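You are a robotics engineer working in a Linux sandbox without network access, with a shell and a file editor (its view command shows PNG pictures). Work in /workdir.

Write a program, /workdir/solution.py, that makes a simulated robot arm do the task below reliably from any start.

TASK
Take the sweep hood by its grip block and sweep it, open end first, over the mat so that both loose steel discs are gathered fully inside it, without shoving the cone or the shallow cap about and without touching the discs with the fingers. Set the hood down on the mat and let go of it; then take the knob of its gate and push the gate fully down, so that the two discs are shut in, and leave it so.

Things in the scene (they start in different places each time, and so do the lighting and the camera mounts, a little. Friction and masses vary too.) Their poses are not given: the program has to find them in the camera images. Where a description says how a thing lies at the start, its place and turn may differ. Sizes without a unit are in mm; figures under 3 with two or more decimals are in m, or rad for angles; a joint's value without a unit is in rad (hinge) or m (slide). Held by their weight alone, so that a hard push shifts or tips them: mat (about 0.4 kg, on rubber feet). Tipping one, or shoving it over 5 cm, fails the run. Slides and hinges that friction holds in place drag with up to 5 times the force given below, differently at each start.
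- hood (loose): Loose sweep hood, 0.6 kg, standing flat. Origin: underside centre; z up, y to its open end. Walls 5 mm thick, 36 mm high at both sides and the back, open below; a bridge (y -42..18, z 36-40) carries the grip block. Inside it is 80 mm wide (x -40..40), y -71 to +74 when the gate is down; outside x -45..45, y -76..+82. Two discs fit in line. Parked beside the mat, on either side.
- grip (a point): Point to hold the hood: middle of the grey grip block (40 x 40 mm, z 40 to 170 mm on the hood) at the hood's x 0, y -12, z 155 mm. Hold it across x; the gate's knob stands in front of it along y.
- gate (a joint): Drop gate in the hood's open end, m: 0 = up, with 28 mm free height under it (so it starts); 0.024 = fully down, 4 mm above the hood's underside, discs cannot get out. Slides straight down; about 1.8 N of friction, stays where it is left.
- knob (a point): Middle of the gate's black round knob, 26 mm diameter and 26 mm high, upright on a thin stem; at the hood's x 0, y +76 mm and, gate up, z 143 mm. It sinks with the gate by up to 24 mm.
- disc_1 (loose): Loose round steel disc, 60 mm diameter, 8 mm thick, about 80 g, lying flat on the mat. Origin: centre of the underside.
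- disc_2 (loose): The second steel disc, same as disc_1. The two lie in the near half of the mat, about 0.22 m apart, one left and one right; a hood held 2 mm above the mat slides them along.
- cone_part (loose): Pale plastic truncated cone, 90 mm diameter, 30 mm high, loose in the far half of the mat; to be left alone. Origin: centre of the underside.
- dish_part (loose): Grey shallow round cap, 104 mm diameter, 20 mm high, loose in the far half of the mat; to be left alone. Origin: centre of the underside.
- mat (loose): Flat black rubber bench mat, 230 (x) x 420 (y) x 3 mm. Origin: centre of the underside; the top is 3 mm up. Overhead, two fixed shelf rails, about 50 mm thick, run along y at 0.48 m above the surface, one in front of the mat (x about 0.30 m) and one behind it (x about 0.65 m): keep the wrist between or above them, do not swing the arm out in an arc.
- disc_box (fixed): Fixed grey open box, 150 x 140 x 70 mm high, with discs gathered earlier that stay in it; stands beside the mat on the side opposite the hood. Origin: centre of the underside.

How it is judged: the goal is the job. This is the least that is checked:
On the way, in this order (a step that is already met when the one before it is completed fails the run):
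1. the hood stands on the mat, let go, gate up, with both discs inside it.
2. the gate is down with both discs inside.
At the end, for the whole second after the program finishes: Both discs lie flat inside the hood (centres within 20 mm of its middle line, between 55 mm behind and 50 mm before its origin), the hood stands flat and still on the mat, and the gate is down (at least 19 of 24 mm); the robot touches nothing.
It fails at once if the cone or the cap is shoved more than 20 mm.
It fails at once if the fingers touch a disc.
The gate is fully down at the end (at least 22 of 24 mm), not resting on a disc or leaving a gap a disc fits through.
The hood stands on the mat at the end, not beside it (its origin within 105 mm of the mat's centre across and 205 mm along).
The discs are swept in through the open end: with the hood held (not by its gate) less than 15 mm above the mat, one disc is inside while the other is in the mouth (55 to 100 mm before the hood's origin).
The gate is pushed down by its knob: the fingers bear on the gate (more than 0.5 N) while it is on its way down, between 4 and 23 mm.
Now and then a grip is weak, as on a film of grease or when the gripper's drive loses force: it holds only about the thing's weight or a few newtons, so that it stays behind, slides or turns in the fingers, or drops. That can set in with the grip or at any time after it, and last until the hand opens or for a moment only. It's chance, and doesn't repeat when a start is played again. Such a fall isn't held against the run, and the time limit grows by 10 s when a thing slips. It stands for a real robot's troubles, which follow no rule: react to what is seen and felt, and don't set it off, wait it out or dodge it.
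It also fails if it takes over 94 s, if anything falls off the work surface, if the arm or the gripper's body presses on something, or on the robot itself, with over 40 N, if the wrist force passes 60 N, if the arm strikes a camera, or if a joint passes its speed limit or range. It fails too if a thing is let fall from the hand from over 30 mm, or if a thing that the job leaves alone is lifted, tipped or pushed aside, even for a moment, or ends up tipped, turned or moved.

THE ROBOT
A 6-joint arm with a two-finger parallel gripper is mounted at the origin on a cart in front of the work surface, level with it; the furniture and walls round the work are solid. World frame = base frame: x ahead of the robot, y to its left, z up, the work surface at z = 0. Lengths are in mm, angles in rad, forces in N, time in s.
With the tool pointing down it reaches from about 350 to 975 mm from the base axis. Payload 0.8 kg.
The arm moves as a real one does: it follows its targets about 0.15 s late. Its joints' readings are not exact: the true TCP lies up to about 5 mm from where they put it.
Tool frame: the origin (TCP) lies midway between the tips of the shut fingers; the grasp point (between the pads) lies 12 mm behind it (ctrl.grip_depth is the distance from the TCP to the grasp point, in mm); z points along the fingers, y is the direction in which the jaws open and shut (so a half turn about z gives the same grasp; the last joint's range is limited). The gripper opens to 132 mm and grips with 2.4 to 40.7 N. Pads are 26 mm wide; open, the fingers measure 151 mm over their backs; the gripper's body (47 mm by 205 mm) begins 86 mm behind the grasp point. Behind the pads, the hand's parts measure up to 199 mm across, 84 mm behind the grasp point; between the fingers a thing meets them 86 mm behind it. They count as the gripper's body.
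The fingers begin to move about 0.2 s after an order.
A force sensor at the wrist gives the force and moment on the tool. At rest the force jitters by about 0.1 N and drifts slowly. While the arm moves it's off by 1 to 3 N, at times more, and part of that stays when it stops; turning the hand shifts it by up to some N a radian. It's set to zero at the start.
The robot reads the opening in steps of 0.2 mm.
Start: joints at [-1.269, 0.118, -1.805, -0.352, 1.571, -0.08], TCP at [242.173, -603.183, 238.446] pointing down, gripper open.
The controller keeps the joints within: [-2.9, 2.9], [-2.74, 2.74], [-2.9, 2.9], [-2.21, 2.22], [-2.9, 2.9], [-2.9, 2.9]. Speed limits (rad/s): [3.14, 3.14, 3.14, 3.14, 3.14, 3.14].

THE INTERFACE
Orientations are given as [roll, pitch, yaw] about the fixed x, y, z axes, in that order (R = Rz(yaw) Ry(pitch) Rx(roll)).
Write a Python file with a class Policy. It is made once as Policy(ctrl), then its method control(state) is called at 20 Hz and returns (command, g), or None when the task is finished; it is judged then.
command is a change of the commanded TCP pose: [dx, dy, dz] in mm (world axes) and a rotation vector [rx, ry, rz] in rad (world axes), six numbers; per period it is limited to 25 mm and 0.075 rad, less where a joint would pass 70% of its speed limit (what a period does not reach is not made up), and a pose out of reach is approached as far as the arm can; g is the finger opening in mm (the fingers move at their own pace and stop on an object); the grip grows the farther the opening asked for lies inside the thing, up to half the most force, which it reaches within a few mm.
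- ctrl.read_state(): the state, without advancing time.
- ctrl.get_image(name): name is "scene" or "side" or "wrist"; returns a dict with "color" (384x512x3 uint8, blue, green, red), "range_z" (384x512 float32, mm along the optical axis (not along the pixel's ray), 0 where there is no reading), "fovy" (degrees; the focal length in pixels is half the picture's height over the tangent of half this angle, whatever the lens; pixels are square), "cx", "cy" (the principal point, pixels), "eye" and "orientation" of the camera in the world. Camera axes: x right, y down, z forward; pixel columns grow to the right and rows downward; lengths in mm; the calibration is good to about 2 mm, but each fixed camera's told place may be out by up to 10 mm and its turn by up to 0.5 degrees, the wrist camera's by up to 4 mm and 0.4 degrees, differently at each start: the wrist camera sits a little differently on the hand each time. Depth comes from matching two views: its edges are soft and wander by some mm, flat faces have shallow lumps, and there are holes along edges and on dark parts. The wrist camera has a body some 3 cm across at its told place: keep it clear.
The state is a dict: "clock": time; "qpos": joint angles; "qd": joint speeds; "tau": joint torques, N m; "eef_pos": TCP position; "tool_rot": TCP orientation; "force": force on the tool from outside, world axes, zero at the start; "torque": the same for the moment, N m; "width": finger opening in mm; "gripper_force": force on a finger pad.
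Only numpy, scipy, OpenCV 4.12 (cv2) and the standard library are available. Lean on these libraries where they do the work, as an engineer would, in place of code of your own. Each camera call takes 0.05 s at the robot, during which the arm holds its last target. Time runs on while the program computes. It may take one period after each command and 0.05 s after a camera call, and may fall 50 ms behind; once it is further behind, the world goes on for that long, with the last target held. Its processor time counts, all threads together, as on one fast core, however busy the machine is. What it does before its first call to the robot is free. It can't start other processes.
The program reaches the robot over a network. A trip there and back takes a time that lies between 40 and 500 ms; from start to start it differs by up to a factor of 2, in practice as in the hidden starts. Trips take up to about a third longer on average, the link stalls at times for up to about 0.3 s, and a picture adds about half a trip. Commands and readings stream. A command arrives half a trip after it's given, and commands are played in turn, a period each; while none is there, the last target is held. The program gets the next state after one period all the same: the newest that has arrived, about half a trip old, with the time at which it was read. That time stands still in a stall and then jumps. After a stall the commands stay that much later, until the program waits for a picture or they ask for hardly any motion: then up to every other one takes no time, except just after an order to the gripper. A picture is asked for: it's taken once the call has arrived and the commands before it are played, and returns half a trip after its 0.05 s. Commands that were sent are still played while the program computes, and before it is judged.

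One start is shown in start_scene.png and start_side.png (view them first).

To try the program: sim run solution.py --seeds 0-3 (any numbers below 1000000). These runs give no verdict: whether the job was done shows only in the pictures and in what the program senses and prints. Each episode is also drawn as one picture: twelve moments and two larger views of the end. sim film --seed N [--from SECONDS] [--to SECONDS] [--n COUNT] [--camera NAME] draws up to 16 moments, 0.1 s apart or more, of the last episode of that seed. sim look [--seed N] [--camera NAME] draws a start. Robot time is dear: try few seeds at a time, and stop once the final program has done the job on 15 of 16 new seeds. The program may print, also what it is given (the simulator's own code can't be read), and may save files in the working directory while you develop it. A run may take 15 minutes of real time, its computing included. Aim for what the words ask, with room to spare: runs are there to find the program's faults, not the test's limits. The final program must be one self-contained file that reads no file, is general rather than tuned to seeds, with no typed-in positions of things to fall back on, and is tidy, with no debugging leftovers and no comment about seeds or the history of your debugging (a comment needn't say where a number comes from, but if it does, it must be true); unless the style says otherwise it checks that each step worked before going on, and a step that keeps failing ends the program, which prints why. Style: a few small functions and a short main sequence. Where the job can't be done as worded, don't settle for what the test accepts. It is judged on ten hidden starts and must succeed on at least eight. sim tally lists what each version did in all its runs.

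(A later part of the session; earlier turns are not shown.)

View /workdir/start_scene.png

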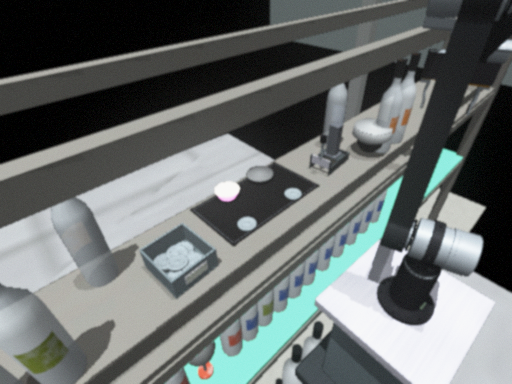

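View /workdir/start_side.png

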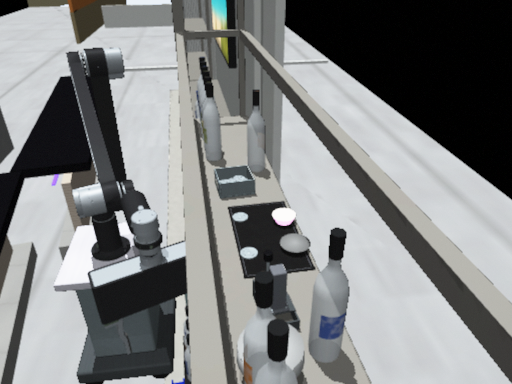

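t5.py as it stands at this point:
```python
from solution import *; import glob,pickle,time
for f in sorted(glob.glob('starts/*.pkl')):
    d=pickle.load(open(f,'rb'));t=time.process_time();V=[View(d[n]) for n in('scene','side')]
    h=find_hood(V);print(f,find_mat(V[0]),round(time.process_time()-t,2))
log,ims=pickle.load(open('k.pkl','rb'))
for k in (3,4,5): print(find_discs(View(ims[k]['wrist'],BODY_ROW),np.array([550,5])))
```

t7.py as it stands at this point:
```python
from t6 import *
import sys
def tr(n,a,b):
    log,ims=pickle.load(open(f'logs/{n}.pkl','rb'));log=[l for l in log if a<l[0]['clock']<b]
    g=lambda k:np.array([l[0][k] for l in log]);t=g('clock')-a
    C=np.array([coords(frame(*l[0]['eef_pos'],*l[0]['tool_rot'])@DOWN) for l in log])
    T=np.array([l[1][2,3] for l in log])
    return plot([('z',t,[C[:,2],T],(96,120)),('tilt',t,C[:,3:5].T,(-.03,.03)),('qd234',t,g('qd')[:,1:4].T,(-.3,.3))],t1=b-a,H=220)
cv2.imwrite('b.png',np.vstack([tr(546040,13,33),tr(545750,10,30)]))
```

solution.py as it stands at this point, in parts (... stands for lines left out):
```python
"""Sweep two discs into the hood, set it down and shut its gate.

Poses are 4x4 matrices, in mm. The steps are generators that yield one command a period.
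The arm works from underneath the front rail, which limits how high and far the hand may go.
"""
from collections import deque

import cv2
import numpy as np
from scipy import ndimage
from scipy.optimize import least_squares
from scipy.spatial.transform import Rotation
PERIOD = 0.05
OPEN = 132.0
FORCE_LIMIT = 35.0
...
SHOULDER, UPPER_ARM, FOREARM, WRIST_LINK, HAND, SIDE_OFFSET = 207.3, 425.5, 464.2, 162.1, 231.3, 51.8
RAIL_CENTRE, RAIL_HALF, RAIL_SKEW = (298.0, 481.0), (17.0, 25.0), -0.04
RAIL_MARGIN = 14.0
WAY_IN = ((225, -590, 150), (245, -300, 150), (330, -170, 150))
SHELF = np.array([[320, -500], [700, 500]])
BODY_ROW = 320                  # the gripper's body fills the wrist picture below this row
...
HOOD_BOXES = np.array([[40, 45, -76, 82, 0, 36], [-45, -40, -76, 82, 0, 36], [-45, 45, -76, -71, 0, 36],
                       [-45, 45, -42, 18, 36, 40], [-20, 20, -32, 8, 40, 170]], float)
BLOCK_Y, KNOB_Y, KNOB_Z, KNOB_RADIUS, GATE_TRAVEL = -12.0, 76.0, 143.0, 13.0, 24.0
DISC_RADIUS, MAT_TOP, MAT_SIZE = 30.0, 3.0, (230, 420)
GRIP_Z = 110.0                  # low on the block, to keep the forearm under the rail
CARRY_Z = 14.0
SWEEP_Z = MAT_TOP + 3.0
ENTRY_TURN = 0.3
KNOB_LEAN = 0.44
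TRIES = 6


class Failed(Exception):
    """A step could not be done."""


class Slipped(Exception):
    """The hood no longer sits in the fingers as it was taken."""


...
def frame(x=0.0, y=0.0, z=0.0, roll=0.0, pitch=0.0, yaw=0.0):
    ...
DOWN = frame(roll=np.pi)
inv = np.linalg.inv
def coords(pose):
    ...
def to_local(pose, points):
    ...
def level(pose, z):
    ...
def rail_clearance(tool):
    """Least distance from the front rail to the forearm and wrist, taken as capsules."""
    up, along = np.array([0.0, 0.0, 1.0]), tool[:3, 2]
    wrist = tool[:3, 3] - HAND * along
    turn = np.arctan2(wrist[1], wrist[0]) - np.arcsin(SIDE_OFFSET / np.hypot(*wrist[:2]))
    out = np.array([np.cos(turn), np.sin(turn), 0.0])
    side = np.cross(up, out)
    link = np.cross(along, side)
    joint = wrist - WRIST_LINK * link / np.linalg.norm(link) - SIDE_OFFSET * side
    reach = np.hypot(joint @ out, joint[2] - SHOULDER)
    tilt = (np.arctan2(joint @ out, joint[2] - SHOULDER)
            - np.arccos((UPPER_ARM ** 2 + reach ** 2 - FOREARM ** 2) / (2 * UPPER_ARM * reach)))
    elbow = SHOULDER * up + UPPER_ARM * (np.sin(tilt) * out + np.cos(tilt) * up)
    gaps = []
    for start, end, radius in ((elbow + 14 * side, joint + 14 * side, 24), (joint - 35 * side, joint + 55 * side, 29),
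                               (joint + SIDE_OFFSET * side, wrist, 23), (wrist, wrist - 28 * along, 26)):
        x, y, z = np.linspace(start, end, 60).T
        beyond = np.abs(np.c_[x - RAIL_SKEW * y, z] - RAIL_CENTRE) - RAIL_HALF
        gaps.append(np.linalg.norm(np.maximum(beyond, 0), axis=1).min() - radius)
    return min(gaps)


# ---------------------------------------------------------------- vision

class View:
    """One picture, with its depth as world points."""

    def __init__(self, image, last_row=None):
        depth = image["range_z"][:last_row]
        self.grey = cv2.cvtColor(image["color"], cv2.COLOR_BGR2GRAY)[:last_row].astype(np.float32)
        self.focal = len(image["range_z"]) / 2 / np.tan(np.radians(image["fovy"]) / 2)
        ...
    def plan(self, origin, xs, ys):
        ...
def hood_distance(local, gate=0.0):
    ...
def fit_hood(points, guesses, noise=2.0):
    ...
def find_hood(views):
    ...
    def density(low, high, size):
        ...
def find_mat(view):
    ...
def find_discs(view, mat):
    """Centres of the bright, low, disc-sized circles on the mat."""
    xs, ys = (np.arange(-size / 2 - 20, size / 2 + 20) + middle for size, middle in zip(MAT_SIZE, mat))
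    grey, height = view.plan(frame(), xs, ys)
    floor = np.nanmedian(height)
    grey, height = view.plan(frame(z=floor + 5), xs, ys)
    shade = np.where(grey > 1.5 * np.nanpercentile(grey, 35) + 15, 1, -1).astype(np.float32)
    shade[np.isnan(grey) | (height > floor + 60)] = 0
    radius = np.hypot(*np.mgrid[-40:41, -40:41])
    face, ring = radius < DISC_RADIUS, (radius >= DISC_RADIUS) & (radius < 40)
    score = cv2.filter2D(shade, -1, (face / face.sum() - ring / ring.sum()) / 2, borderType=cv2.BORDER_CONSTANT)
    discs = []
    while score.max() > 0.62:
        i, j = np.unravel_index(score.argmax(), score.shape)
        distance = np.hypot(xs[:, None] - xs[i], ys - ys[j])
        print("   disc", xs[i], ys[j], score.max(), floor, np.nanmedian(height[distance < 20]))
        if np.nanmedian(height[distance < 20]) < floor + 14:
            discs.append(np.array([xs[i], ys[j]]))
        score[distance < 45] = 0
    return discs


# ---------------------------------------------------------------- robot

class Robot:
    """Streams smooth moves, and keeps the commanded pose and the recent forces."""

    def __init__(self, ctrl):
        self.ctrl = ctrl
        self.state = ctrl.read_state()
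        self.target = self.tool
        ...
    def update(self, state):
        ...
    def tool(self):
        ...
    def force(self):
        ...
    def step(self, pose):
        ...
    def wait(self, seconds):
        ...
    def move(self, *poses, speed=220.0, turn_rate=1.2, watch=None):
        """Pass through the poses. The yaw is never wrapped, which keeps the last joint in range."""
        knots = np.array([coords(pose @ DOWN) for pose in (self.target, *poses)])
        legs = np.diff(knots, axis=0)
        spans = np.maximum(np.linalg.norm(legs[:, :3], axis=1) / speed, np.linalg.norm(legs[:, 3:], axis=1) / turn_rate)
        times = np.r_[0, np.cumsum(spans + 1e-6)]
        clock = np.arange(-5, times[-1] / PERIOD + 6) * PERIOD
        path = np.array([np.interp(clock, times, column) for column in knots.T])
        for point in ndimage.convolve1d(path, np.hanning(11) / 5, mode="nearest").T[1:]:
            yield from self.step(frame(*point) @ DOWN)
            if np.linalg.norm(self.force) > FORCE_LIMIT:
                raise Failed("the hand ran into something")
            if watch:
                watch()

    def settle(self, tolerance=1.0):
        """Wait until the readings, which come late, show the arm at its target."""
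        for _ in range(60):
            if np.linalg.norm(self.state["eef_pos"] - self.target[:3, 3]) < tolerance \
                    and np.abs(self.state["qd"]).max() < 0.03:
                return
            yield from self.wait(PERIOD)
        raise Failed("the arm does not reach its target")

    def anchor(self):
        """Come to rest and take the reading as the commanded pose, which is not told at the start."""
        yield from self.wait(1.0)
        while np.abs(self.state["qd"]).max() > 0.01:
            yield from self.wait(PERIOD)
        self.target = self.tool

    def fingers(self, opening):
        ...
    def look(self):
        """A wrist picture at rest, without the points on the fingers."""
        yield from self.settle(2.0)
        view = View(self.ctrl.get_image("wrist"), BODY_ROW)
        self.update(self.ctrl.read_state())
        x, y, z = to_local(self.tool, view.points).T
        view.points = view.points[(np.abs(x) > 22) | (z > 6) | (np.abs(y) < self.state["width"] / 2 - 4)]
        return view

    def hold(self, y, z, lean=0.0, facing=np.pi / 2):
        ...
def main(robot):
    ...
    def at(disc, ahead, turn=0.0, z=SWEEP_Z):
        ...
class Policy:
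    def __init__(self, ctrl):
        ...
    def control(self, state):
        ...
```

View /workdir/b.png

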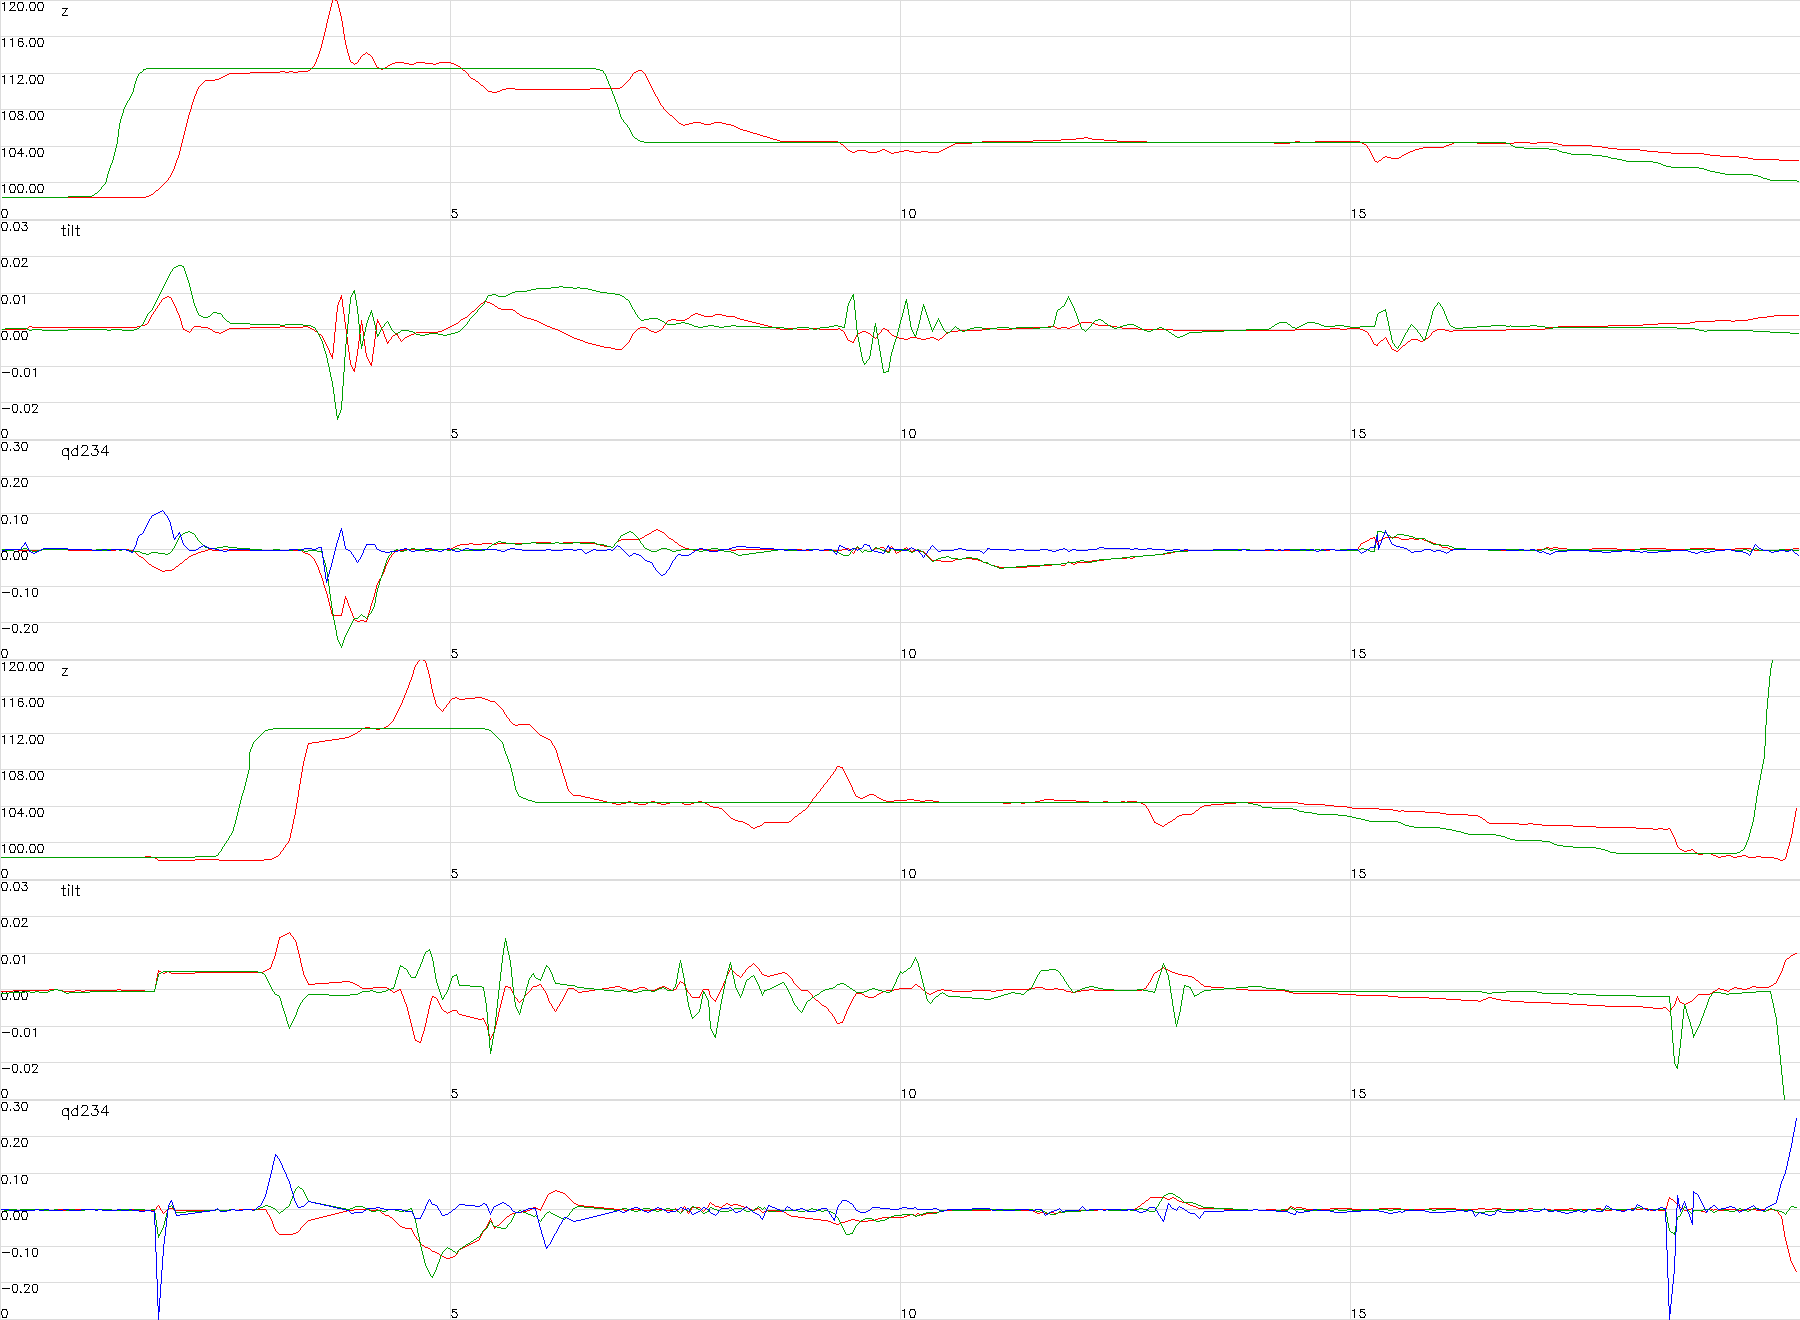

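```bash
cd /workdir; cat > solution.py <<'E'
"""Sweep two discs into the hood, set it down and shut its gate.

Poses are 4x4 matrices, in mm. The steps are generators that yield one command a period.
The arm works from underneath the front rail, which limits how high and how far the hand may go.
"""
from collections import deque, namedtuple

import cv2
import numpy as np
from scipy import ndimage
from scipy.optimize import least_squares
from scipy.spatial.transform import Rotation

# The robot.
PERIOD, FORCE_LIMIT = 0.05, 35.0
OPEN, NARROW = 132.0, 76.0      # opened narrow, the fingers can turn about the block, clear of the knob
SHOULDER, UPPER_ARM, FOREARM, WRIST_LINK, HAND, SIDE_OFFSET = 207.3, 425.5, 464.2, 162.1, 231.3, 51.8
BODY_ROW = 305                  # the gripper's body fills the wrist picture below this row

# The fixed furniture: the front rail's section (x, z) at y = 0, and the stretch of shelf in reach.
RAIL_CENTRE, RAIL_HALF, RAIL_SKEW, RAIL_MARGIN = (298.0, 481.0), (17.0, 25.0), -0.04, 18.0
SHELF = np.array([[320, -500], [700, 500]])
WAY_IN = ((225, -590, 135), (245, -300, 135), (335, -165, 135))

# The things. The hood's boxes are (x0, x1, y0, y1, z0, z1).
HOOD_BOXES = np.array([[40, 45, -76, 82, 0, 36], [-45, -40, -76, 82, 0, 36], [-45, 45, -76, -71, 0, 36],  # walls
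                       [-45, 45, -42, 18, 36, 40], [-27, 27, -39, 15, 40, 45],                  # bridge, foot plate
                       [-20, 20, -32, 8, 40, 170],                                              # grip block
                       [-45, 45, 74, 78, 28, 63], [-4, 4, 72, 80, 63, 130]], float)             # gate, stem
BLOCK_Y, BLOCK_WIDTH, KNOB_Y, KNOB_Z, KNOB_RADIUS, GATE_TRAVEL = -12.0, 40.0, 76.0, 143.0, 13.0, 24.0
DISC_RADIUS, MAT_TOP, MAT_SIZE = 30.0, 3.0, np.array([230, 420])

# The plan.
CARRY_Z, OVER_DISCS_Z, SWEEP_Z = 14.0, 22.0, MAT_TOP + 3.3
ENTRY_TURN = 0.3                # the sweep starts turned, which keeps the hand nearer the robot
LEAN = 0.44
TRIES = 4

Hold = namedtuple("Hold", "y z lean facing opening look_back")  # a grasp at (0, y, z) on the hood
Leg = namedtuple("Leg", "z speed places")                       # a level run through (x, y, yaw) of the hood

UPRIGHT = Hold(BLOCK_Y, 110.0, 0.0, np.pi / 2, OPEN, 0.0)       # low on the block, for the forearm's sake
LEANING = [Hold(BLOCK_Y, 120.0, lean, np.pi / 2, OPEN, 0.0) for lean in (LEAN, -LEAN)]
LENGTHWISE = [Hold(BLOCK_Y, 140.0, 0.52, facing, NARROW, 95.0) for facing in (0.0, np.pi)]
KNOB = Hold(KNOB_Y, KNOB_Z, LEAN, np.pi / 2, OPEN, 10.0)


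class Failed(Exception):
    """A step could not be done."""


# ---------------------------------------------------------------- geometry

def frame(x=0.0, y=0.0, z=0.0, roll=0.0, pitch=0.0, yaw=0.0):
    pose = np.eye(4)
    pose[:3, :3] = Rotation.from_euler("xyz", [roll, pitch, yaw]).as_matrix()
    pose[:3, 3] = x, y, z
    return pose


DOWN = frame(roll=np.pi)
inv = np.linalg.inv


def coords(pose):
    return np.r_[pose[:3, 3], Rotation.from_matrix(pose[:3, :3]).as_euler("xyz")]


def to_local(pose, points):
    return (points - pose[:3, 3]) @ pose[:3, :3]


def level(pose, z):
    x, y, _, _, _, yaw = coords(pose)
    return frame(x, y, z, yaw=yaw)


def standing(hood, mat):
    """The hood's pose, put flat on the mat or the shelf, whichever is under its middle."""
    return level(hood, MAT_TOP if np.all(np.abs(hood[:2, 3] - mat) < MAT_SIZE / 2) else 0.0)


def rail_clearance(tool):
    """Least distance from the front rail to the forearm and wrist, taken as capsules."""
    up, along = np.array([0.0, 0.0, 1.0]), tool[:3, 2]
    wrist = tool[:3, 3] - HAND * along
    turn = np.arctan2(wrist[1], wrist[0]) - np.arcsin(SIDE_OFFSET / np.hypot(*wrist[:2]))
    out = np.array([np.cos(turn), np.sin(turn), 0.0])
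    side = np.cross(up, out)
    link = np.cross(along, side)
    joint = wrist - WRIST_LINK * link / np.linalg.norm(link) - SIDE_OFFSET * side
    reach = np.hypot(joint @ out, joint[2] - SHOULDER)
    tilt = (np.arctan2(joint @ out, joint[2] - SHOULDER)
            - np.arccos((UPPER_ARM ** 2 + reach ** 2 - FOREARM ** 2) / (2 * UPPER_ARM * reach)))
    elbow = SHOULDER * up + UPPER_ARM * (np.sin(tilt) * out + np.cos(tilt) * up)
    capsules = ((elbow + 14 * side, joint + 14 * side, 24), (joint - 35 * side, joint + 55 * side, 29),
                (joint + SIDE_OFFSET * side, wrist, 23), (wrist, wrist - 28 * along, 26))
    gaps = []
    for start, end, radius in capsules:
        x, y, z = np.linspace(start, end, 60).T
        beyond = np.abs(np.c_[x - RAIL_SKEW * y, z] - RAIL_CENTRE) - RAIL_HALF
        gaps.append(np.linalg.norm(np.maximum(beyond, 0), axis=1).min() - radius)
    return min(gaps)


# ---------------------------------------------------------------- vision

class View:
    """One picture, with its depth as world points."""

    def __init__(self, image, last_row=None):
        depth = image["range_z"][:last_row]
        self.grey = cv2.cvtColor(image["color"], cv2.COLOR_BGR2GRAY)[:last_row].astype(np.float32)
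        self.focal = len(image["range_z"]) / 2 / np.tan(np.radians(image["fovy"]) / 2)
        self.centre = np.array([image["cx"], image["cy"]])
        self.pose = frame(*image["eye"], *image["orientation"])
        rows, cols = np.indices(depth.shape)
        rays = np.dstack([(np.dstack([cols, rows]) - self.centre) / self.focal, np.ones(depth.shape)])
        world = (rays * depth[..., None]) @ self.pose[:3, :3].T + self.pose[:3, 3]
        self.height = np.where(depth > 0, world[..., 2], np.nan).astype(np.float32)
        off_edges = cv2.morphologyEx(depth, cv2.MORPH_GRADIENT, np.ones((3, 3))) < 0.05 * depth
        self.points = world[off_edges]

    def plan(self, z, xs, ys):
        """Brightness and height seen towards a level grid at height z; NaN where unseen."""
        local = to_local(self.pose, np.stack(np.meshgrid(xs, ys, [z], indexing="ij"), -1)[:, :, 0])
        pixels = (local[..., :2] / local[..., 2:] * self.focal + self.centre).astype(np.float32)
        return [cv2.remap(layer, pixels, None, cv2.INTER_NEAREST, borderValue=np.nan)
                for layer in (self.grey, self.height)]


def hood_distance(local):
    """Signed distance from points in the hood's frame to its boxes and its knob."""
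    low, high = HOOD_BOXES[:, 0::2], HOOD_BOXES[:, 1::2]
    boxes = np.abs(local[:, None] - (low + high) / 2) - (high - low) / 2
    x, y, z = local.T
    knob = np.c_[np.hypot(x, y - KNOB_Y), np.abs(z - KNOB_Z), np.zeros_like(x)] - KNOB_RADIUS
    parts = np.concatenate([boxes, knob[:, None]], axis=1)
    return (np.linalg.norm(np.maximum(parts, 0), axis=2) + np.minimum(parts.max(2), 0)).min(1)


def fit_hood(points, guesses, noise=1.5):
    """Fit the hood's shape from each guess; the best pose, or None if it does not match the points."""
    near = np.linalg.norm(points[:, :2] - guesses[0][:2, 3], axis=1) < 170
    points = points[near & (points[:, 2] > guesses[0][2, 3] + 20) & (points[:, 2] < 220)]
    points = points[np.unique(points // 3 @ [1e6, 1e3, 1], return_index=True)[1]]
    points = points[np.min([hood_distance(to_local(guess, points)) for guess in guesses], axis=0) < 25]
    if len(points) < 150:
        return None
    points = points[::len(points) // 700 + 1]
    fits = [least_squares(lambda pose: hood_distance(to_local(frame(*pose), points)), coords(guess), loss="cauchy",
                          f_scale=noise, x_scale=[1, 1, 1, 0.01, 0.01, 0.01], ftol=1e-4, max_nfev=40)
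            for guess in guesses]
    best = min(fits, key=lambda fit: fit.cost)
    return frame(*best.x) if np.mean(np.abs(best.fun) < 2.5 * noise) > 0.6 else None


def find_hood(views):
    """The hood's rough pose, or None: its block is the one thing on the shelf that ends at 170 mm."""
    points = np.vstack([view.points for view in views])
    edges = [np.arange(low, high, 10) for low, high in SHELF.T]

    def density(low, high, size):
        layer = points[(points[:, 2] > low) & (points[:, 2] < high)]
        return ndimage.uniform_filter(np.histogram2d(layer[:, 0], layer[:, 1], edges)[0], size, mode="constant")

    score = density(125, 180, 5) - 5 * density(200, 400, 9)
    i, j = np.unravel_index(score.argmax(), score.shape)
    guesses = [frame(edges[0][i] + 5, edges[1][j] + 5, yaw=yaw) @ frame(y=-BLOCK_Y) for yaw in (-0.25, 0.25, np.pi)]
    return fit_hood(points, guesses, noise=4.5)


def find_mat(view):
    """The centre of the darkest mat-sized patch of the shelf, or None."""
    xs, ys = (np.arange(low, high, 5.0) for low, high in SHELF.T)
    grey, height = view.plan(0.0, xs, ys)
    flat = np.abs(height) < 20
    dark = flat & (grey < 0.4 * np.percentile(grey[flat], 75))
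    cover = ndimage.uniform_filter(dark.astype(float), MAT_SIZE // 5, mode="constant")
    i, j = np.unravel_index(cover.argmax(), cover.shape)
    return np.array([xs[i], ys[j]]) if cover.max() > 0.25 else None


def find_discs(view, mat):
    """Centres of the bright, low, disc-sized circles on the mat."""
    xs, ys = (np.arange(-size / 2 - 20, size / 2 + 20) + middle for size, middle in zip(MAT_SIZE, mat))
    floor = np.nanmedian(view.plan(0.0, xs, ys)[1])
    grey, height = view.plan(floor + 5, xs, ys)
    shade = np.where(grey > 1.5 * np.nanpercentile(grey, 35) + 15, 1, -1).astype(np.float32)
    shade[np.isnan(grey) | (height > floor + 60)] = 0
    radius = np.hypot(*np.mgrid[-40:41, -40:41])
    face, ring = radius < DISC_RADIUS, (radius >= DISC_RADIUS) & (radius < 40)
    score = cv2.filter2D(shade, -1, (face / face.sum() - ring / ring.sum()) / 2, borderType=cv2.BORDER_CONSTANT)
    discs = []
    while score.max() > 0.6:
        i, j = np.unravel_index(score.argmax(), score.shape)
        distance = np.hypot(xs[:, None] - xs[i], ys - ys[j])
        if np.nanmedian(height[distance < 20]) < floor + 14:
            discs.append(np.array([xs[i], ys[j]]))
        score[distance < 45] = 0
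    return discs


def height_in_hood(view, hood, y, half_width, low, high):
    """Median height of what is seen between two heights in a square on the hood's middle line; NaN if nothing."""
    local = to_local(hood, view.points)
    heights = local[np.all(np.abs(local[:, :2] - (0, y)) < half_width, axis=1), 2]
    heights = heights[(heights > low) & (heights < high)]
    return np.median(heights) if len(heights) > 10 else np.nan


# ---------------------------------------------------------------- robot

class Robot:
    """Streams smooth moves, and keeps the commanded pose and the recent forces."""

    def __init__(self, ctrl):
        self.ctrl = ctrl
        self.state = ctrl.read_state()
        self.forces = deque([self.state["force"]], maxlen=5)
        self.target = self.tool
        self.opening = OPEN
        self.empty_force = 0.0      # vertical force with nothing in the hand
        self.sight_error = 0.0      # how far off the wrist camera sees things, along the jaws' travel

    def update(self, state):
        self.state = state
        self.forces.append(state["force"])

    @property
    def tool(self):
        return frame(*self.state["eef_pos"], *self.state["tool_rot"])

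    @property
    def load(self):
        """The weight that hangs in the hand; negative when the hand presses down."""
        return self.empty_force - np.mean(self.forces, axis=0)[2]

    def aim(self, hood, hold, back=0.0):
        """The tool's pose for a hold on the hood, or `back` short of it."""
        return (hood @ frame(0, hold.y, hold.z, yaw=hold.facing) @ DOWN @ frame(x=-back, pitch=hold.lean)
                @ frame(0, -self.sight_error, self.ctrl.grip_depth))

    def step(self, pose):
        turn = Rotation.from_matrix(pose[:3, :3] @ self.target[:3, :3].T).as_rotvec()
        command = np.r_[pose[:3, 3] - self.target[:3, 3], turn]
        self.target = pose
        yield command, self.opening

    def wait(self, seconds, until=lambda: False):
        """Stand still. True if `until` came true in that time."""
        for _ in range(round(seconds / PERIOD)):
            yield from self.step(self.target)
            if until():
                return True
        return False

    def move(self, *poses, speed=220.0, turn_rate=1.2, ramp=0.5, until=lambda: False):
        """Pass through the poses; True if `until` cut that short. The yaw is not wrapped, for the last joint's sake."""
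        knots = np.array([coords(pose @ DOWN) for pose in (self.target, *poses)])
        lengths, angles = np.linalg.norm(np.diff(knots, axis=0).reshape(-1, 2, 3), axis=2).T
        times = np.r_[0, np.cumsum(np.maximum(lengths / speed, angles / turn_rate) + 1e-6)]
        half = round(ramp / PERIOD / 2)
        clock = np.arange(1 - half, times[-1] / PERIOD + half) * PERIOD
        path = np.array([np.interp(clock, times, column) for column in knots.T])
        for point in ndimage.convolve1d(path, np.hanning(2 * half + 1) / half, mode="nearest").T:
            yield from self.step(frame(*point) @ DOWN)
            if np.linalg.norm(np.mean(self.forces, axis=0)) > FORCE_LIMIT:
                raise Failed("the hand ran into something")
            if until():
                return True
        return False

    def settle(self, tolerance):
        """Wait until the readings, which come late, show the arm at rest at its target."""
        def miss():
            return np.linalg.norm(self.state["eef_pos"] - self.target[:3, 3])

        yield from self.wait(3.0, until=lambda: miss() < tolerance and np.abs(self.state["qd"]).max() < 0.02)
        if miss() > 8:
            raise Failed("the arm does not reach its target")

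    def anchor(self):
        """Come to rest and take the reading as the commanded pose, which is not told at the start."""
        yield from self.wait(1.0)
        yield from self.wait(3.0, until=lambda: np.abs(self.state["qd"]).max() < 0.01)
        self.target = self.tool

    def close_on(self, width):
        """Close the fingers. True if they hold something of that width."""
        self.opening = width - 10
        self.empty_force = np.mean(self.forces, axis=0)[2]
        yield from self.wait(2.5, until=lambda: self.state["width"] < width + 3)
        yield from self.wait(0.3)
        return abs(self.state["width"] - width) < 4

    def let_go(self, opening):
        """Stop pressing down, and open the fingers."""
        yield from self.step(frame(z=np.clip(self.tool[2, 3] - self.target[2, 3], 0, 15)) @ self.target)
        self.opening = opening
        if not (yield from self.wait(3.0, until=lambda: self.state["width"] > opening - 3)):
            raise Failed("the fingers do not open")

    def look(self):
        """A wrist picture at rest, without the points on the fingers."""
        yield from self.settle(1.5)
        view = View(self.ctrl.get_image("wrist"), BODY_ROW)
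        self.update(self.ctrl.read_state())
        x, y, z = to_local(self.tool, view.points).T
        view.points = view.points[(np.abs(x) > 22) | (z > 6) | (np.abs(y) < self.state["width"] / 2 - 6)]
        return view


# ---------------------------------------------------------------- steps

def find_things(ctrl):
    """The hood's rough pose and the mat's centre, from the fixed cameras."""
    for _ in range(TRIES):
        views = [View(ctrl.get_image(name)) for name in ("scene", "side")]
        hood, mat = find_hood(views), find_mat(views[0])
        if hood is not None and mat is not None:
            return level(hood, 0.0), mat
    raise Failed("the hood or the mat is not in view")


def enter(robot, side):
    """Go in under the front rail, the fingers drawn together while they pass the parking place."""
    robot.opening = 20.0
    yaws = np.linspace(coords(robot.target)[5], -side * np.pi / 2, len(WAY_IN))
    yield from robot.move(*(frame(*point, yaw=yaw) @ DOWN for point, yaw in zip(WAY_IN, yaws)), speed=260)


def survey(robot, mat, side):
    """Both discs, the hood's side first, seen with the hand turned as it will be in the sweep."""
    robot.opening = OPEN
    for attempt in range(TRIES):
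        place = frame(mat[0] - 105, mat[1] + side * (20 - 15 * attempt), 180, pitch=-0.5)
        yield from robot.move(place @ frame(yaw=-side * np.pi / 2) @ DOWN)
        yield from robot.anchor()
        discs = find_discs((yield from robot.look()), mat)
        if len(discs) == 2:
            return sorted(discs, key=lambda disc: -side * disc[1])
    raise Failed("the two discs are not to be seen on the mat")


def approach(robot, hood, mat, side):
    """Pick the first hold that leaves the forearm clear of the rail, and go to the hood from the mat's side."""
    holds = [hold for hold in [UPRIGHT, *LEANING, *LENGTHWISE]
             if rail_clearance(robot.aim(level(hood, CARRY_Z), hold)) > RAIL_MARGIN]
    if not holds:
        raise Failed("the rail leaves no way to reach the hood")
    goal = robot.aim(hood, holds[0], holds[0].look_back)
    between = frame(mat[0] - 125, mat[1] + side * 100, 120, yaw=coords(goal)[5]) @ DOWN
    robot.opening = holds[0].opening
    yield from robot.move(between, frame(y=-side * 130) @ goal, goal, speed=180)
    return holds[0]


def measure(robot, hood):
    """The pose of the standing hood, seen from close by, and the picture."""
    for _ in range(TRIES):
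        view = yield from robot.look()
        seen = fit_hood(view.points, [hood @ frame(y=shift) for shift in (0, -20, 20)])
        if seen is not None:
            return seen, view
    raise Failed("the hood is not where it was expected")


def still_held(robot, hold, in_hand):
    """Check by weight and by sight that the hood hangs as it was taken, and learn the camera's sideways error."""
    view = yield from robot.look()
    seen = fit_hood(view.points, [robot.tool @ in_hand])
    if seen is None or robot.load < 3:
        return False
    block = frame(0, hold.y, hold.z)
    now = inv(robot.tool) @ seen @ block
    shift = (now - in_hand @ block)[:3, 3]
    swing = Rotation.from_matrix(now[:3, :3] @ in_hand[:3, :3].T).as_rotvec()[1]
    if np.hypot(shift[0], shift[2]) > 3.5 or abs(swing) > 0.03:
        return False
    robot.sight_error = now[1, 3]
    return True


def follow(robot, hold, legs, in_hand):
    """Lift the hood and run the legs, striking off those that are done. Stop as soon as it slips."""
    def dropped():
        return robot.load < 2 or robot.state["gripper_force"] < 8

    def hood_target():
        return robot.target @ inv(robot.aim(frame(), hold))

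    yield from robot.move(robot.aim(level(hood_target(), legs[0].z), hold), speed=30)
    if not (yield from still_held(robot, hold, in_hand)):
        return
    while legs:
        z, speed, places = legs[0]
        here, end = level(hood_target(), z), np.array(places[-1][:2])
        to_go = np.linalg.norm(here[:2, 3] - end)
        ahead = [frame(x, y, z, yaw=yaw) for x, y, yaw in places if np.linalg.norm((x, y) - end) <= to_go]
        poses = [robot.aim(pose, hold) for pose in (here, *ahead)]
        if (yield from robot.move(*poses, speed=speed, turn_rate=0.9, ramp=0.8, until=dropped)):
            return
        if not (yield from still_held(robot, hold, in_hand)):
            return
        legs.pop(0)


def set_down(robot):
    """Lower the hood until its weight is off the hand."""
    if robot.load > 2 and not (yield from robot.move(frame(z=-35) @ robot.target, speed=7,
                                                     until=lambda: robot.load < 2)):
        raise Failed("the hood does not come to stand")


def carry(robot, hood, mat, hold, legs):
    """Take the hood along the legs and leave it standing. After a slip, take it again and go on from there."""
    for _ in range(TRIES):
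        seen, _ = yield from measure(robot, hood)
        hood = standing(seen, mat)
        yield from robot.move(robot.aim(hood, hold), speed=120)
        yield from robot.settle(1.0)
        in_hand = inv(robot.tool) @ seen
        if (yield from robot.close_on(BLOCK_WIDTH)):
            yield from follow(robot, hold, legs, in_hand)
            yield from set_down(robot)
            hood = standing(robot.tool @ in_hand, mat)
        yield from robot.let_go(hold.opening)
        if not legs:
            return hood
        print("The hood slipped; taking it again.")
        yield from robot.move(robot.aim(hood, hold), speed=120)
    raise Failed("the hood keeps slipping")


def parking(hood, mat, side):
    """A place beside the mat, near enough to the robot for an upright hand."""
    return mat[0] - 140, mat[1] + side * 325, np.pi * round(coords(hood)[5] / np.pi)


def sweep_legs(discs, park, side):
    """Carry to just short of the first disc, then sweep until it presses the second one along."""
    def facing(disc, ahead, turn=0.0):
        yaw = (np.pi if side > 0 else 0.0) + side * turn
        return *(disc - ahead * np.array([-np.sin(yaw), np.cos(yaw)])), yaw

    first, second = discs
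    start = facing(first, 124, ENTRY_TURN)
    sweep = [facing(first, 65, ENTRY_TURN / 2), facing(first, 10), facing(second, 115), facing(second, 12)]
    return [Leg(CARRY_Z, 100, [park, start]), Leg(SWEEP_Z, 45, sweep)]


def inspect(robot, hood):
    """Look into the hood behind its bridge and before it. Its pose, and whether both discs are well inside."""
    yield from robot.move(robot.aim(hood, KNOB, back=104), speed=120)
    hood, behind = yield from measure(robot, hood)
    yield from robot.move(robot.aim(level(hood, MAT_TOP), KNOB, KNOB.look_back), speed=120)
    before = yield from robot.look()
    rear, front, mouth = (height_in_hood(view, hood, y, 7, -10, 25)
                          for view, y in ((behind, -57), (before, 33), (before, 62)))
    return hood, rear > 4 and front > 4 and mouth < 4


def shut_gate(robot, hood):
    """Take the knob, push it down against its stop, and check by sight how far it went."""
    flat = level(hood, MAT_TOP)
    sunk = 0.0
    for _ in range(TRIES):
        yield from robot.move(robot.aim(flat @ frame(z=-sunk), KNOB), speed=120)
        yield from robot.settle(1.0)
        if (yield from robot.close_on(2 * KNOB_RADIUS)):
            yield from robot.move(robot.aim(flat @ frame(z=-GATE_TRAVEL - 7), KNOB), speed=20)
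            yield from robot.wait(1.5, until=lambda: robot.load < -12)
        yield from robot.let_go(NARROW)
        yield from robot.move(robot.aim(flat, KNOB, KNOB.look_back), speed=120)
        top = height_in_hood((yield from robot.look()), hood, KNOB_Y, 8, 110, 170)
        sunk = np.clip(np.nan_to_num(KNOB_Z + KNOB_RADIUS - top), 0, GATE_TRAVEL)
        if sunk > GATE_TRAVEL - 1.5:
            return
        print(f"The gate is only {sunk:.0f} mm down; pushing it again.")
    raise Failed("the gate does not go fully down")


def main(robot):
    hood, mat = find_things(robot.ctrl)
    side = np.sign(hood[1, 3] - mat[1])     # the sweep starts on the hood's side, as the box blocks the other
    yield from enter(robot, side)
    for _ in range(2):
        discs = yield from survey(robot, mat, side)
        park = parking(hood, mat, side)
        hold = yield from approach(robot, hood, mat, side)
        if hold != UPRIGHT:
            hood = yield from carry(robot, hood, mat, hold, [Leg(CARRY_Z, 100, [park])])
            yield from robot.move(robot.aim(hood, UPRIGHT))
        hood = yield from carry(robot, hood, mat, UPRIGHT, sweep_legs(discs, park, side))
        hood, gathered = yield from inspect(robot, hood)
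        if gathered:
            yield from shut_gate(robot, hood)
            print("Done: both discs are shut in.")
            return
        print("The discs are not both inside; starting over.")
        hood = standing(hood, mat)
        yield from robot.move(robot.aim(hood, UPRIGHT), speed=120)
        hood = yield from carry(robot, hood, mat, UPRIGHT, [Leg(OVER_DISCS_Z, 100, [parking(hood, mat, side)])])
        yield from robot.move(robot.aim(hood, UPRIGHT, back=-130))
    raise Failed("the discs do not stay in the hood")


class Policy:
    def __init__(self, ctrl):
        self.robot = Robot(ctrl)
        self.steps = main(self.robot)

    def control(self, state):
        self.robot.update(state)
        try:
            return next(self.steps, None)
        except Failed as reason:
            print(f"Stopped: {reason}.")
            return None
E
cat > t8.py <<'E'
import solution as S
from solution import *; import glob,pickle,time
np.set_printoptions(suppress=True,precision=3,linewidth=160)
ls=S.least_squares
def spy(*a,**k):
    r=ls(*a,**k); spy.last.append((r.cost,round(float(np.mean(abs(r.fun)<2.5*k['f_scale'])),2),r.nfev,len(r.fun))); return r
S.least_squares=spy
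class C:
    grip_depth=11.5
    def read_state(s): return dict(eef_pos=np.array([242,-600,236.]),tool_rot=np.array([np.pi,0,-1.189]),force=np.zeros(3))
for f in sorted(glob.glob('starts/*.pkl')):
    d=pickle.load(open(f,'rb'));V=[View(d[n]) for n in('scene','side')];spy.last=[]
    h=find_hood(V);mat=find_mat(V[0]);h=level(h,0);side=np.sign(h[1,3]);r=Robot(C())
    def run(g):
        m=999
        try:
            while True: next(g); m=min(m,rail_clearance(r.target)) if r.target[1,3]>-560 else m
        except StopIteration as e: return round(m),e.value
    o=[run(enter(r,side))[0],run(r.move(frame(mat[0]-105,mat[1]+side*20,180,pitch=-.5)@frame(yaw=-side*np.pi/2)@DOWN))[0]]
    m,hold=run(approach(r,h,mat,side));o.append(m);park=parking(h,mat,side)
    o.append(run(r.move(r.aim(h,hold),r.aim(level(h,14),hold),r.aim(frame(*park[:2],14,yaw=park[2]),hold)))[0])
    o.append(run(r.move(r.aim(frame(*park[:2],0,yaw=park[2]),UPRIGHT)))[0])
    for L in sweep_legs([np.array([510,side*135.]),np.array([510,-side*135.])],park,side): o.append(run(r.move(*[r.aim(frame(x,y,L.z,yaw=a),UPRIGHT) for x,y,a in L.places]))[0])
    hh=level(r.target@inv(r.aim(frame(),UPRIGHT)),3)
    o.append(run(r.move(r.aim(hh,KNOB,104)))[0]);o.append(run(r.move(r.aim(hh,KNOB)))[0])
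    print(f[7:],coords(h)[[0,1,5]],min(spy.last)[1:],hold[1:4],o)
for n in(546040,545750):
    log,ims=pickle.load(open(f'logs/{n}.pkl','rb'));r=Robot(C())
    for im in ims[3:10]:
        r.state=im['st'];v=View(im,BODY_ROW);x,y,z=to_local(r.tool,v.points).T
        v.points=v.points[(np.abs(x) > 22) | (z > 6) | (np.abs(y) < r.state["width"] / 2 - 6)]
        g=r.tool@inv(r.aim(frame(),UPRIGHT if im is not ims[9] else KNOB._replace(y=-28)));spy.last=[];t=time.process_time()
        h=fit_hood(v.points,[g@frame(3,-12,2,yaw=.05)]);print(coords(inv(g)@h),spy.last,round(time.process_time()-t,3))
    print([height_in_hood(View(ims[k],BODY_ROW),h,y,7,-10,25) for k,y in((9,-57),(10,33),(10,62))],[height_in_hood(View(ims[k],BODY_ROW),h,76,8,110,170) for k in(10,11)])
E
OMP_NUM_THREADS=1 python3 t8.py
```

```text
519133.pkl [476.015 393.016   0.245] (0.92, 10, 559) (140.0, 0.52, 0.0) [36, 20, 22, 61, 54, 21, 16, 27, 27]
520381.pkl [ 505.725 -331.915    0.018] (1.0, 10, 563) (120.0, -0.44, 1.5707963267948966) [36, 20, 22, 33, 80, 37, 20, 20, 20]
530911.pkl [441.941 444.473   0.222] (1.0, 15, 620) (120.0, 0.44, 1.5707963267948966) [36, 20, 22, 25, 59, 21, 16, 27, 27]
532211.pkl [ 407.344 -391.851    0.167] (0.85, 7, 569) (110.0, 0.0, 1.5707963267948966) [36, 22, 25, 59, 60, 37, 20, 20, 20]
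534729.pkl [ 401.671 -337.501   -0.109] (0.99, 13, 487) (110.0, 0.0, 1.5707963267948966) [36, 20, 22, 74, 76, 37, 20, 20, 20]
535155.pkl [ 484.314 -382.528    0.041] (0.83, 13, 540) (120.0, -0.44, 1.5707963267948966) [36, 20, 22, 43, 79, 37, 20, 20, 20]
539368.pkl [432.531 430.092  -0.264] (0.98, 11, 530) (120.0, 0.44, 1.5707963267948966) [36, 20, 23, 64, 51, 21, 16, 27, 27]
539729.pkl [ 397.866 -408.978    0.223] (0.9, 12, 539) (110.0, 0.0, 1.5707963267948966) [36, 20, 22, 65, 69, 37, 20, 20, 20]
542021.pkl [518.24  376.618  -0.348] (0.99, 14, 608) (120.0, 0.44, 1.5707963267948966) [36, 20, 23, 26, 52, 21, 16, 27, 27]
542795.pkl [ 548.389 -327.026   -0.07 ] (1.0, 7, 569) (140.0, 0.52, 0.0) [36, 22, 25, 61, 58, 37, 20, 20, 20]
545722.pkl [436.971 353.239   0.228] (0.98, 11, 666) (110.0, 0.0, 1.5707963267948966) [36, 21, 24, 29, 44, 21, 16, 27, 27]
545750.pkl [ 398.213 -343.791   -0.252] (0.99, 9, 588) (110.0, 0.0, 1.5707963267948966) [36, 20, 22, 73, 73, 37, 20, 20, 20]
546040.pkl [411.312 397.435  -0.223] (1.0, 12, 589) (110.0, 0.0, 1.5707963267948966) [36, 20, 23, 37, 46, 21, 16, 27, 27]
551129.pkl [ 401.737 -307.809   -0.312] (0.99, 11, 591) (110.0, 0.0, 1.5707963267948966) [36, 22, 25, 61, 61, 37, 20, 20, 20]
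552182.pkl [ 526.987 -353.646   -0.114] (0.99, 8, 653) (140.0, 0.52, 0.0) [36, 22, 25, 61, 58, 37, 20, 20, 20]
555289.pkl [ 389.613 -354.338    0.279] (1.0, 15, 522) (110.0, 0.0, 1.5707963267948966) [36, 20, 22, 69, 69, 37, 20, 20, 20]
s0.pkl [442.756 356.605  -0.239] (0.99, 9, 511) (110.0, 0.0, 1.5707963267948966) [36, 20, 23, 29, 46, 21, 16, 27, 27]
s1.pkl [451.523 396.937  -0.059] (1.0, 13, 510) (120.0, 0.44, 1.5707963267948966) [36, 20, 22, 47, 52, 21, 16, 27, 27]
s2.pkl [432.974 401.409   0.155] (0.99, 9, 632) (110.0, 0.0, 1.5707963267948966) [36, 20, 22, 23, 53, 21, 16, 27, 27]
s3.pkl [507.254 388.996  -0.307] (0.98, 16, 508) (120.0, 0.44, 1.5707963267948966) [36, 20, 22, 29, 60, 21, 16, 27, 27]
[ 2.292 -1.57  -6.628  0.001  0.003  0.009] [(np.float64(122.94676066788543), 1.0, 22, 614)] 0.079
[-0.37   0.536 -6.605  0.001  0.008  0.006] [(np.float64(103.07761027257372), 1.0, 26, 529)] 0.084
[-0.479 -0.094 -6.673 -0.003  0.014  0.005] [(np.float64(101.11454166664048), 1.0, 20, 529)] 0.068
[-1.029  0.177 -6.27  -0.002  0.011  0.001] [(np.float64(99.01031324394516), 1.0, 26, 536)] 0.084
[-0.827  0.46  -6.667  0.     0.008 -0.002] [(np.float64(100.18417398748319), 1.0, 31, 494)] 0.091
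[ 0.09  -1.167 -3.71  -0.015 -0.005  0.005] [(np.float64(203.61472839445935), 0.97, 13, 523)] 0.045
[-0.996 -0.423 -5.586 -0.005  0.004  0.002] [(np.float64(252.77218183134255), 1.0, 14, 562)] 0.051
[np.float64(6.386328964356995), np.float64(6.565791721726622), nan] [np.float64(156.30770899667283), np.float64(132.37607834146613)]
[ 0.827  1.738 -4.942  0.012 -0.01  -0.026] [(np.float64(125.09710776982226), 1.0, 10, 601)] 0.038
[ 2.252  1.222 -4.567  0.02  -0.01   0.001] [(np.float64(115.1031109100391), 1.0, 15, 536)] 0.05
[ 1.91  -0.562 -1.439  0.005 -0.01  -0.001] [(np.float64(224.1810922165994), 0.97, 19, 542)] 0.06
[ 1.897  0.588 -4.627  0.015 -0.01   0.   ] [(np.float64(94.13901620591831), 1.0, 11, 538)] 0.036
[ 2.305  0.718 -4.626  0.015 -0.009  0.   ] [(np.float64(91.55826143543334), 1.0, 14, 535)] 0.048
[ 2.325  0.385 -4.816  0.015 -0.012  0.006] [(np.float64(110.5043761382191), 1.0, 8, 516)] 0.031
[ 2.416  0.545 -5.054  0.005 -0.004 -0.   ] [(np.float64(216.66856672252786), 1.0, 12, 541)] 0.044
[np.float64(6.514572675414435), np.float64(5.399697149978207), nan] [np.float64(155.2858117323501), nan]
```

```bash
cd /workdir; python3 - <<'E'
s=open('solution.py').read()
s=s.replace("[-45, 45, -42, 18, 36, 40], [-27, 27, -39, 15, 40, 45], ","[-45, 45, -42, 18, 20, 40], [-27, 27, -39, 15, 20, 45], ")
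s=s.replace("# The things. The hood's boxes are (x0, x1, y0, y1, z0, z1).","# The things. The hood's boxes are (x0, x1, y0, y1, z0, z1); thin plates are deepened so that only their tops fit.")
s=s.replace("((behind, -57), (before, 33), (before, 62))","((behind, -57), (before, 33), (behind, 62))")
s=s.replace("[-20, 20, -32, 8, 40, 170]","[-20, 20, -32, 8, 20, 170]")
open('solution.py','w').write(s)
E
sed -i 's/(10,62)/(9,62)/' t8.py; OMP_NUM_THREADS=1 python3 t8.py | cut -c1-200 | tail -24
```

```text
546040.pkl [411.344 397.726  -0.225] (1.0, 10, 589) (110.0, 0.0, 1.5707963267948966) [36, 20, 23, 37, 46, 21, 16, 27, 27]
551129.pkl [ 403.202 -308.163   -0.31 ] (0.99, 12, 591) (110.0, 0.0, 1.5707963267948966) [36, 22, 25, 61, 61, 37, 20, 20, 20]
552182.pkl [ 527.171 -353.698   -0.113] (1.0, 12, 653) (140.0, 0.52, 0.0) [36, 22, 25, 61, 58, 37, 20, 20, 20]
555289.pkl [ 389.633 -353.986    0.279] (1.0, 11, 522) (110.0, 0.0, 1.5707963267948966) [36, 20, 22, 69, 69, 37, 20, 20, 20]
s0.pkl [443.157 357.351  -0.238] (0.99, 8, 511) (110.0, 0.0, 1.5707963267948966) [36, 20, 23, 28, 46, 21, 16, 27, 27]
s1.pkl [451.58  397.474  -0.06 ] (1.0, 14, 510) (120.0, 0.44, 1.5707963267948966) [36, 20, 22, 47, 52, 21, 16, 27, 27]
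s2.pkl [433.03  401.483   0.156] (0.99, 9, 632) (110.0, 0.0, 1.5707963267948966) [36, 20, 22, 23, 53, 21, 16, 27, 27]
s3.pkl [507.573 389.461  -0.305] (0.98, 8, 508) (120.0, 0.44, 1.5707963267948966) [36, 20, 22, 29, 60, 21, 16, 27, 27]
[ 2.357 -1.565 -6.648  0.001  0.007  0.009] [(np.float64(122.85489392346976), 1.0, 9, 614)] 0.035
[-0.4    0.52  -6.602  0.001  0.008  0.005] [(np.float64(103.36699001109402), 1.0, 16, 529)] 0.043
[-0.479 -0.094 -6.673 -0.003  0.014  0.005] [(np.float64(101.1145416676657), 1.0, 13, 529)] 0.036
[-1.029  0.177 -6.27  -0.002  0.011  0.001] [(np.float64(99.01031336754467), 1.0, 10, 536)] 0.038
[-0.809  0.456 -6.672  0.     0.008 -0.002] [(np.float64(100.29080388355845), 1.0, 10, 494)] 0.034
[-0.958  0.234 -6.584 -0.002  0.005 -0.002] [(np.float64(102.70993328012617), 1.0, 15, 523)] 0.041
[-0.954  2.66  -5.701 -0.003 -0.003  0.006] [(np.float64(144.52161992317906), 1.0, 10, 562)] 0.037
[np.float64(6.345678964837373), np.float64(6.687382800386174), np.float64(-0.2930022041468531)] [np.float64(156.26925418490936), np.float64(132.30115716094957)]
[ 0.884  1.735 -4.924  0.012 -0.009 -0.025] [(np.float64(125.21414477885187), 1.0, 17, 601)] 0.058
[ 2.244  1.241 -4.581  0.02  -0.01   0.001] [(np.float64(115.141129630196), 1.0, 11, 536)] 0.041
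[ 0.628  0.365 15.347  0.017 -0.011 -0.018] [(np.float64(473.0503370958045), 0.83, 21, 542)] 0.061
[ 1.97   0.556 -4.622  0.015 -0.01   0.002] [(np.float64(94.32748799119707), 1.0, 10, 538)] 0.032
[ 2.278  0.698 -4.624  0.015 -0.009 -0.   ] [(np.float64(91.90639488516842), 1.0, 9, 535)] 0.03
[ 2.384  0.394 -4.831  0.015 -0.011  0.007] [(np.float64(111.06862904701211), 1.0, 11, 516)] 0.034
[ 1.917  1.142 15.59  -0.071 -0.036 -0.011] [(np.float64(774.1238565324118), 0.74, 18, 541)] 0.063
[nan, nan, nan] [np.float64(140.516435418534), nan]
```

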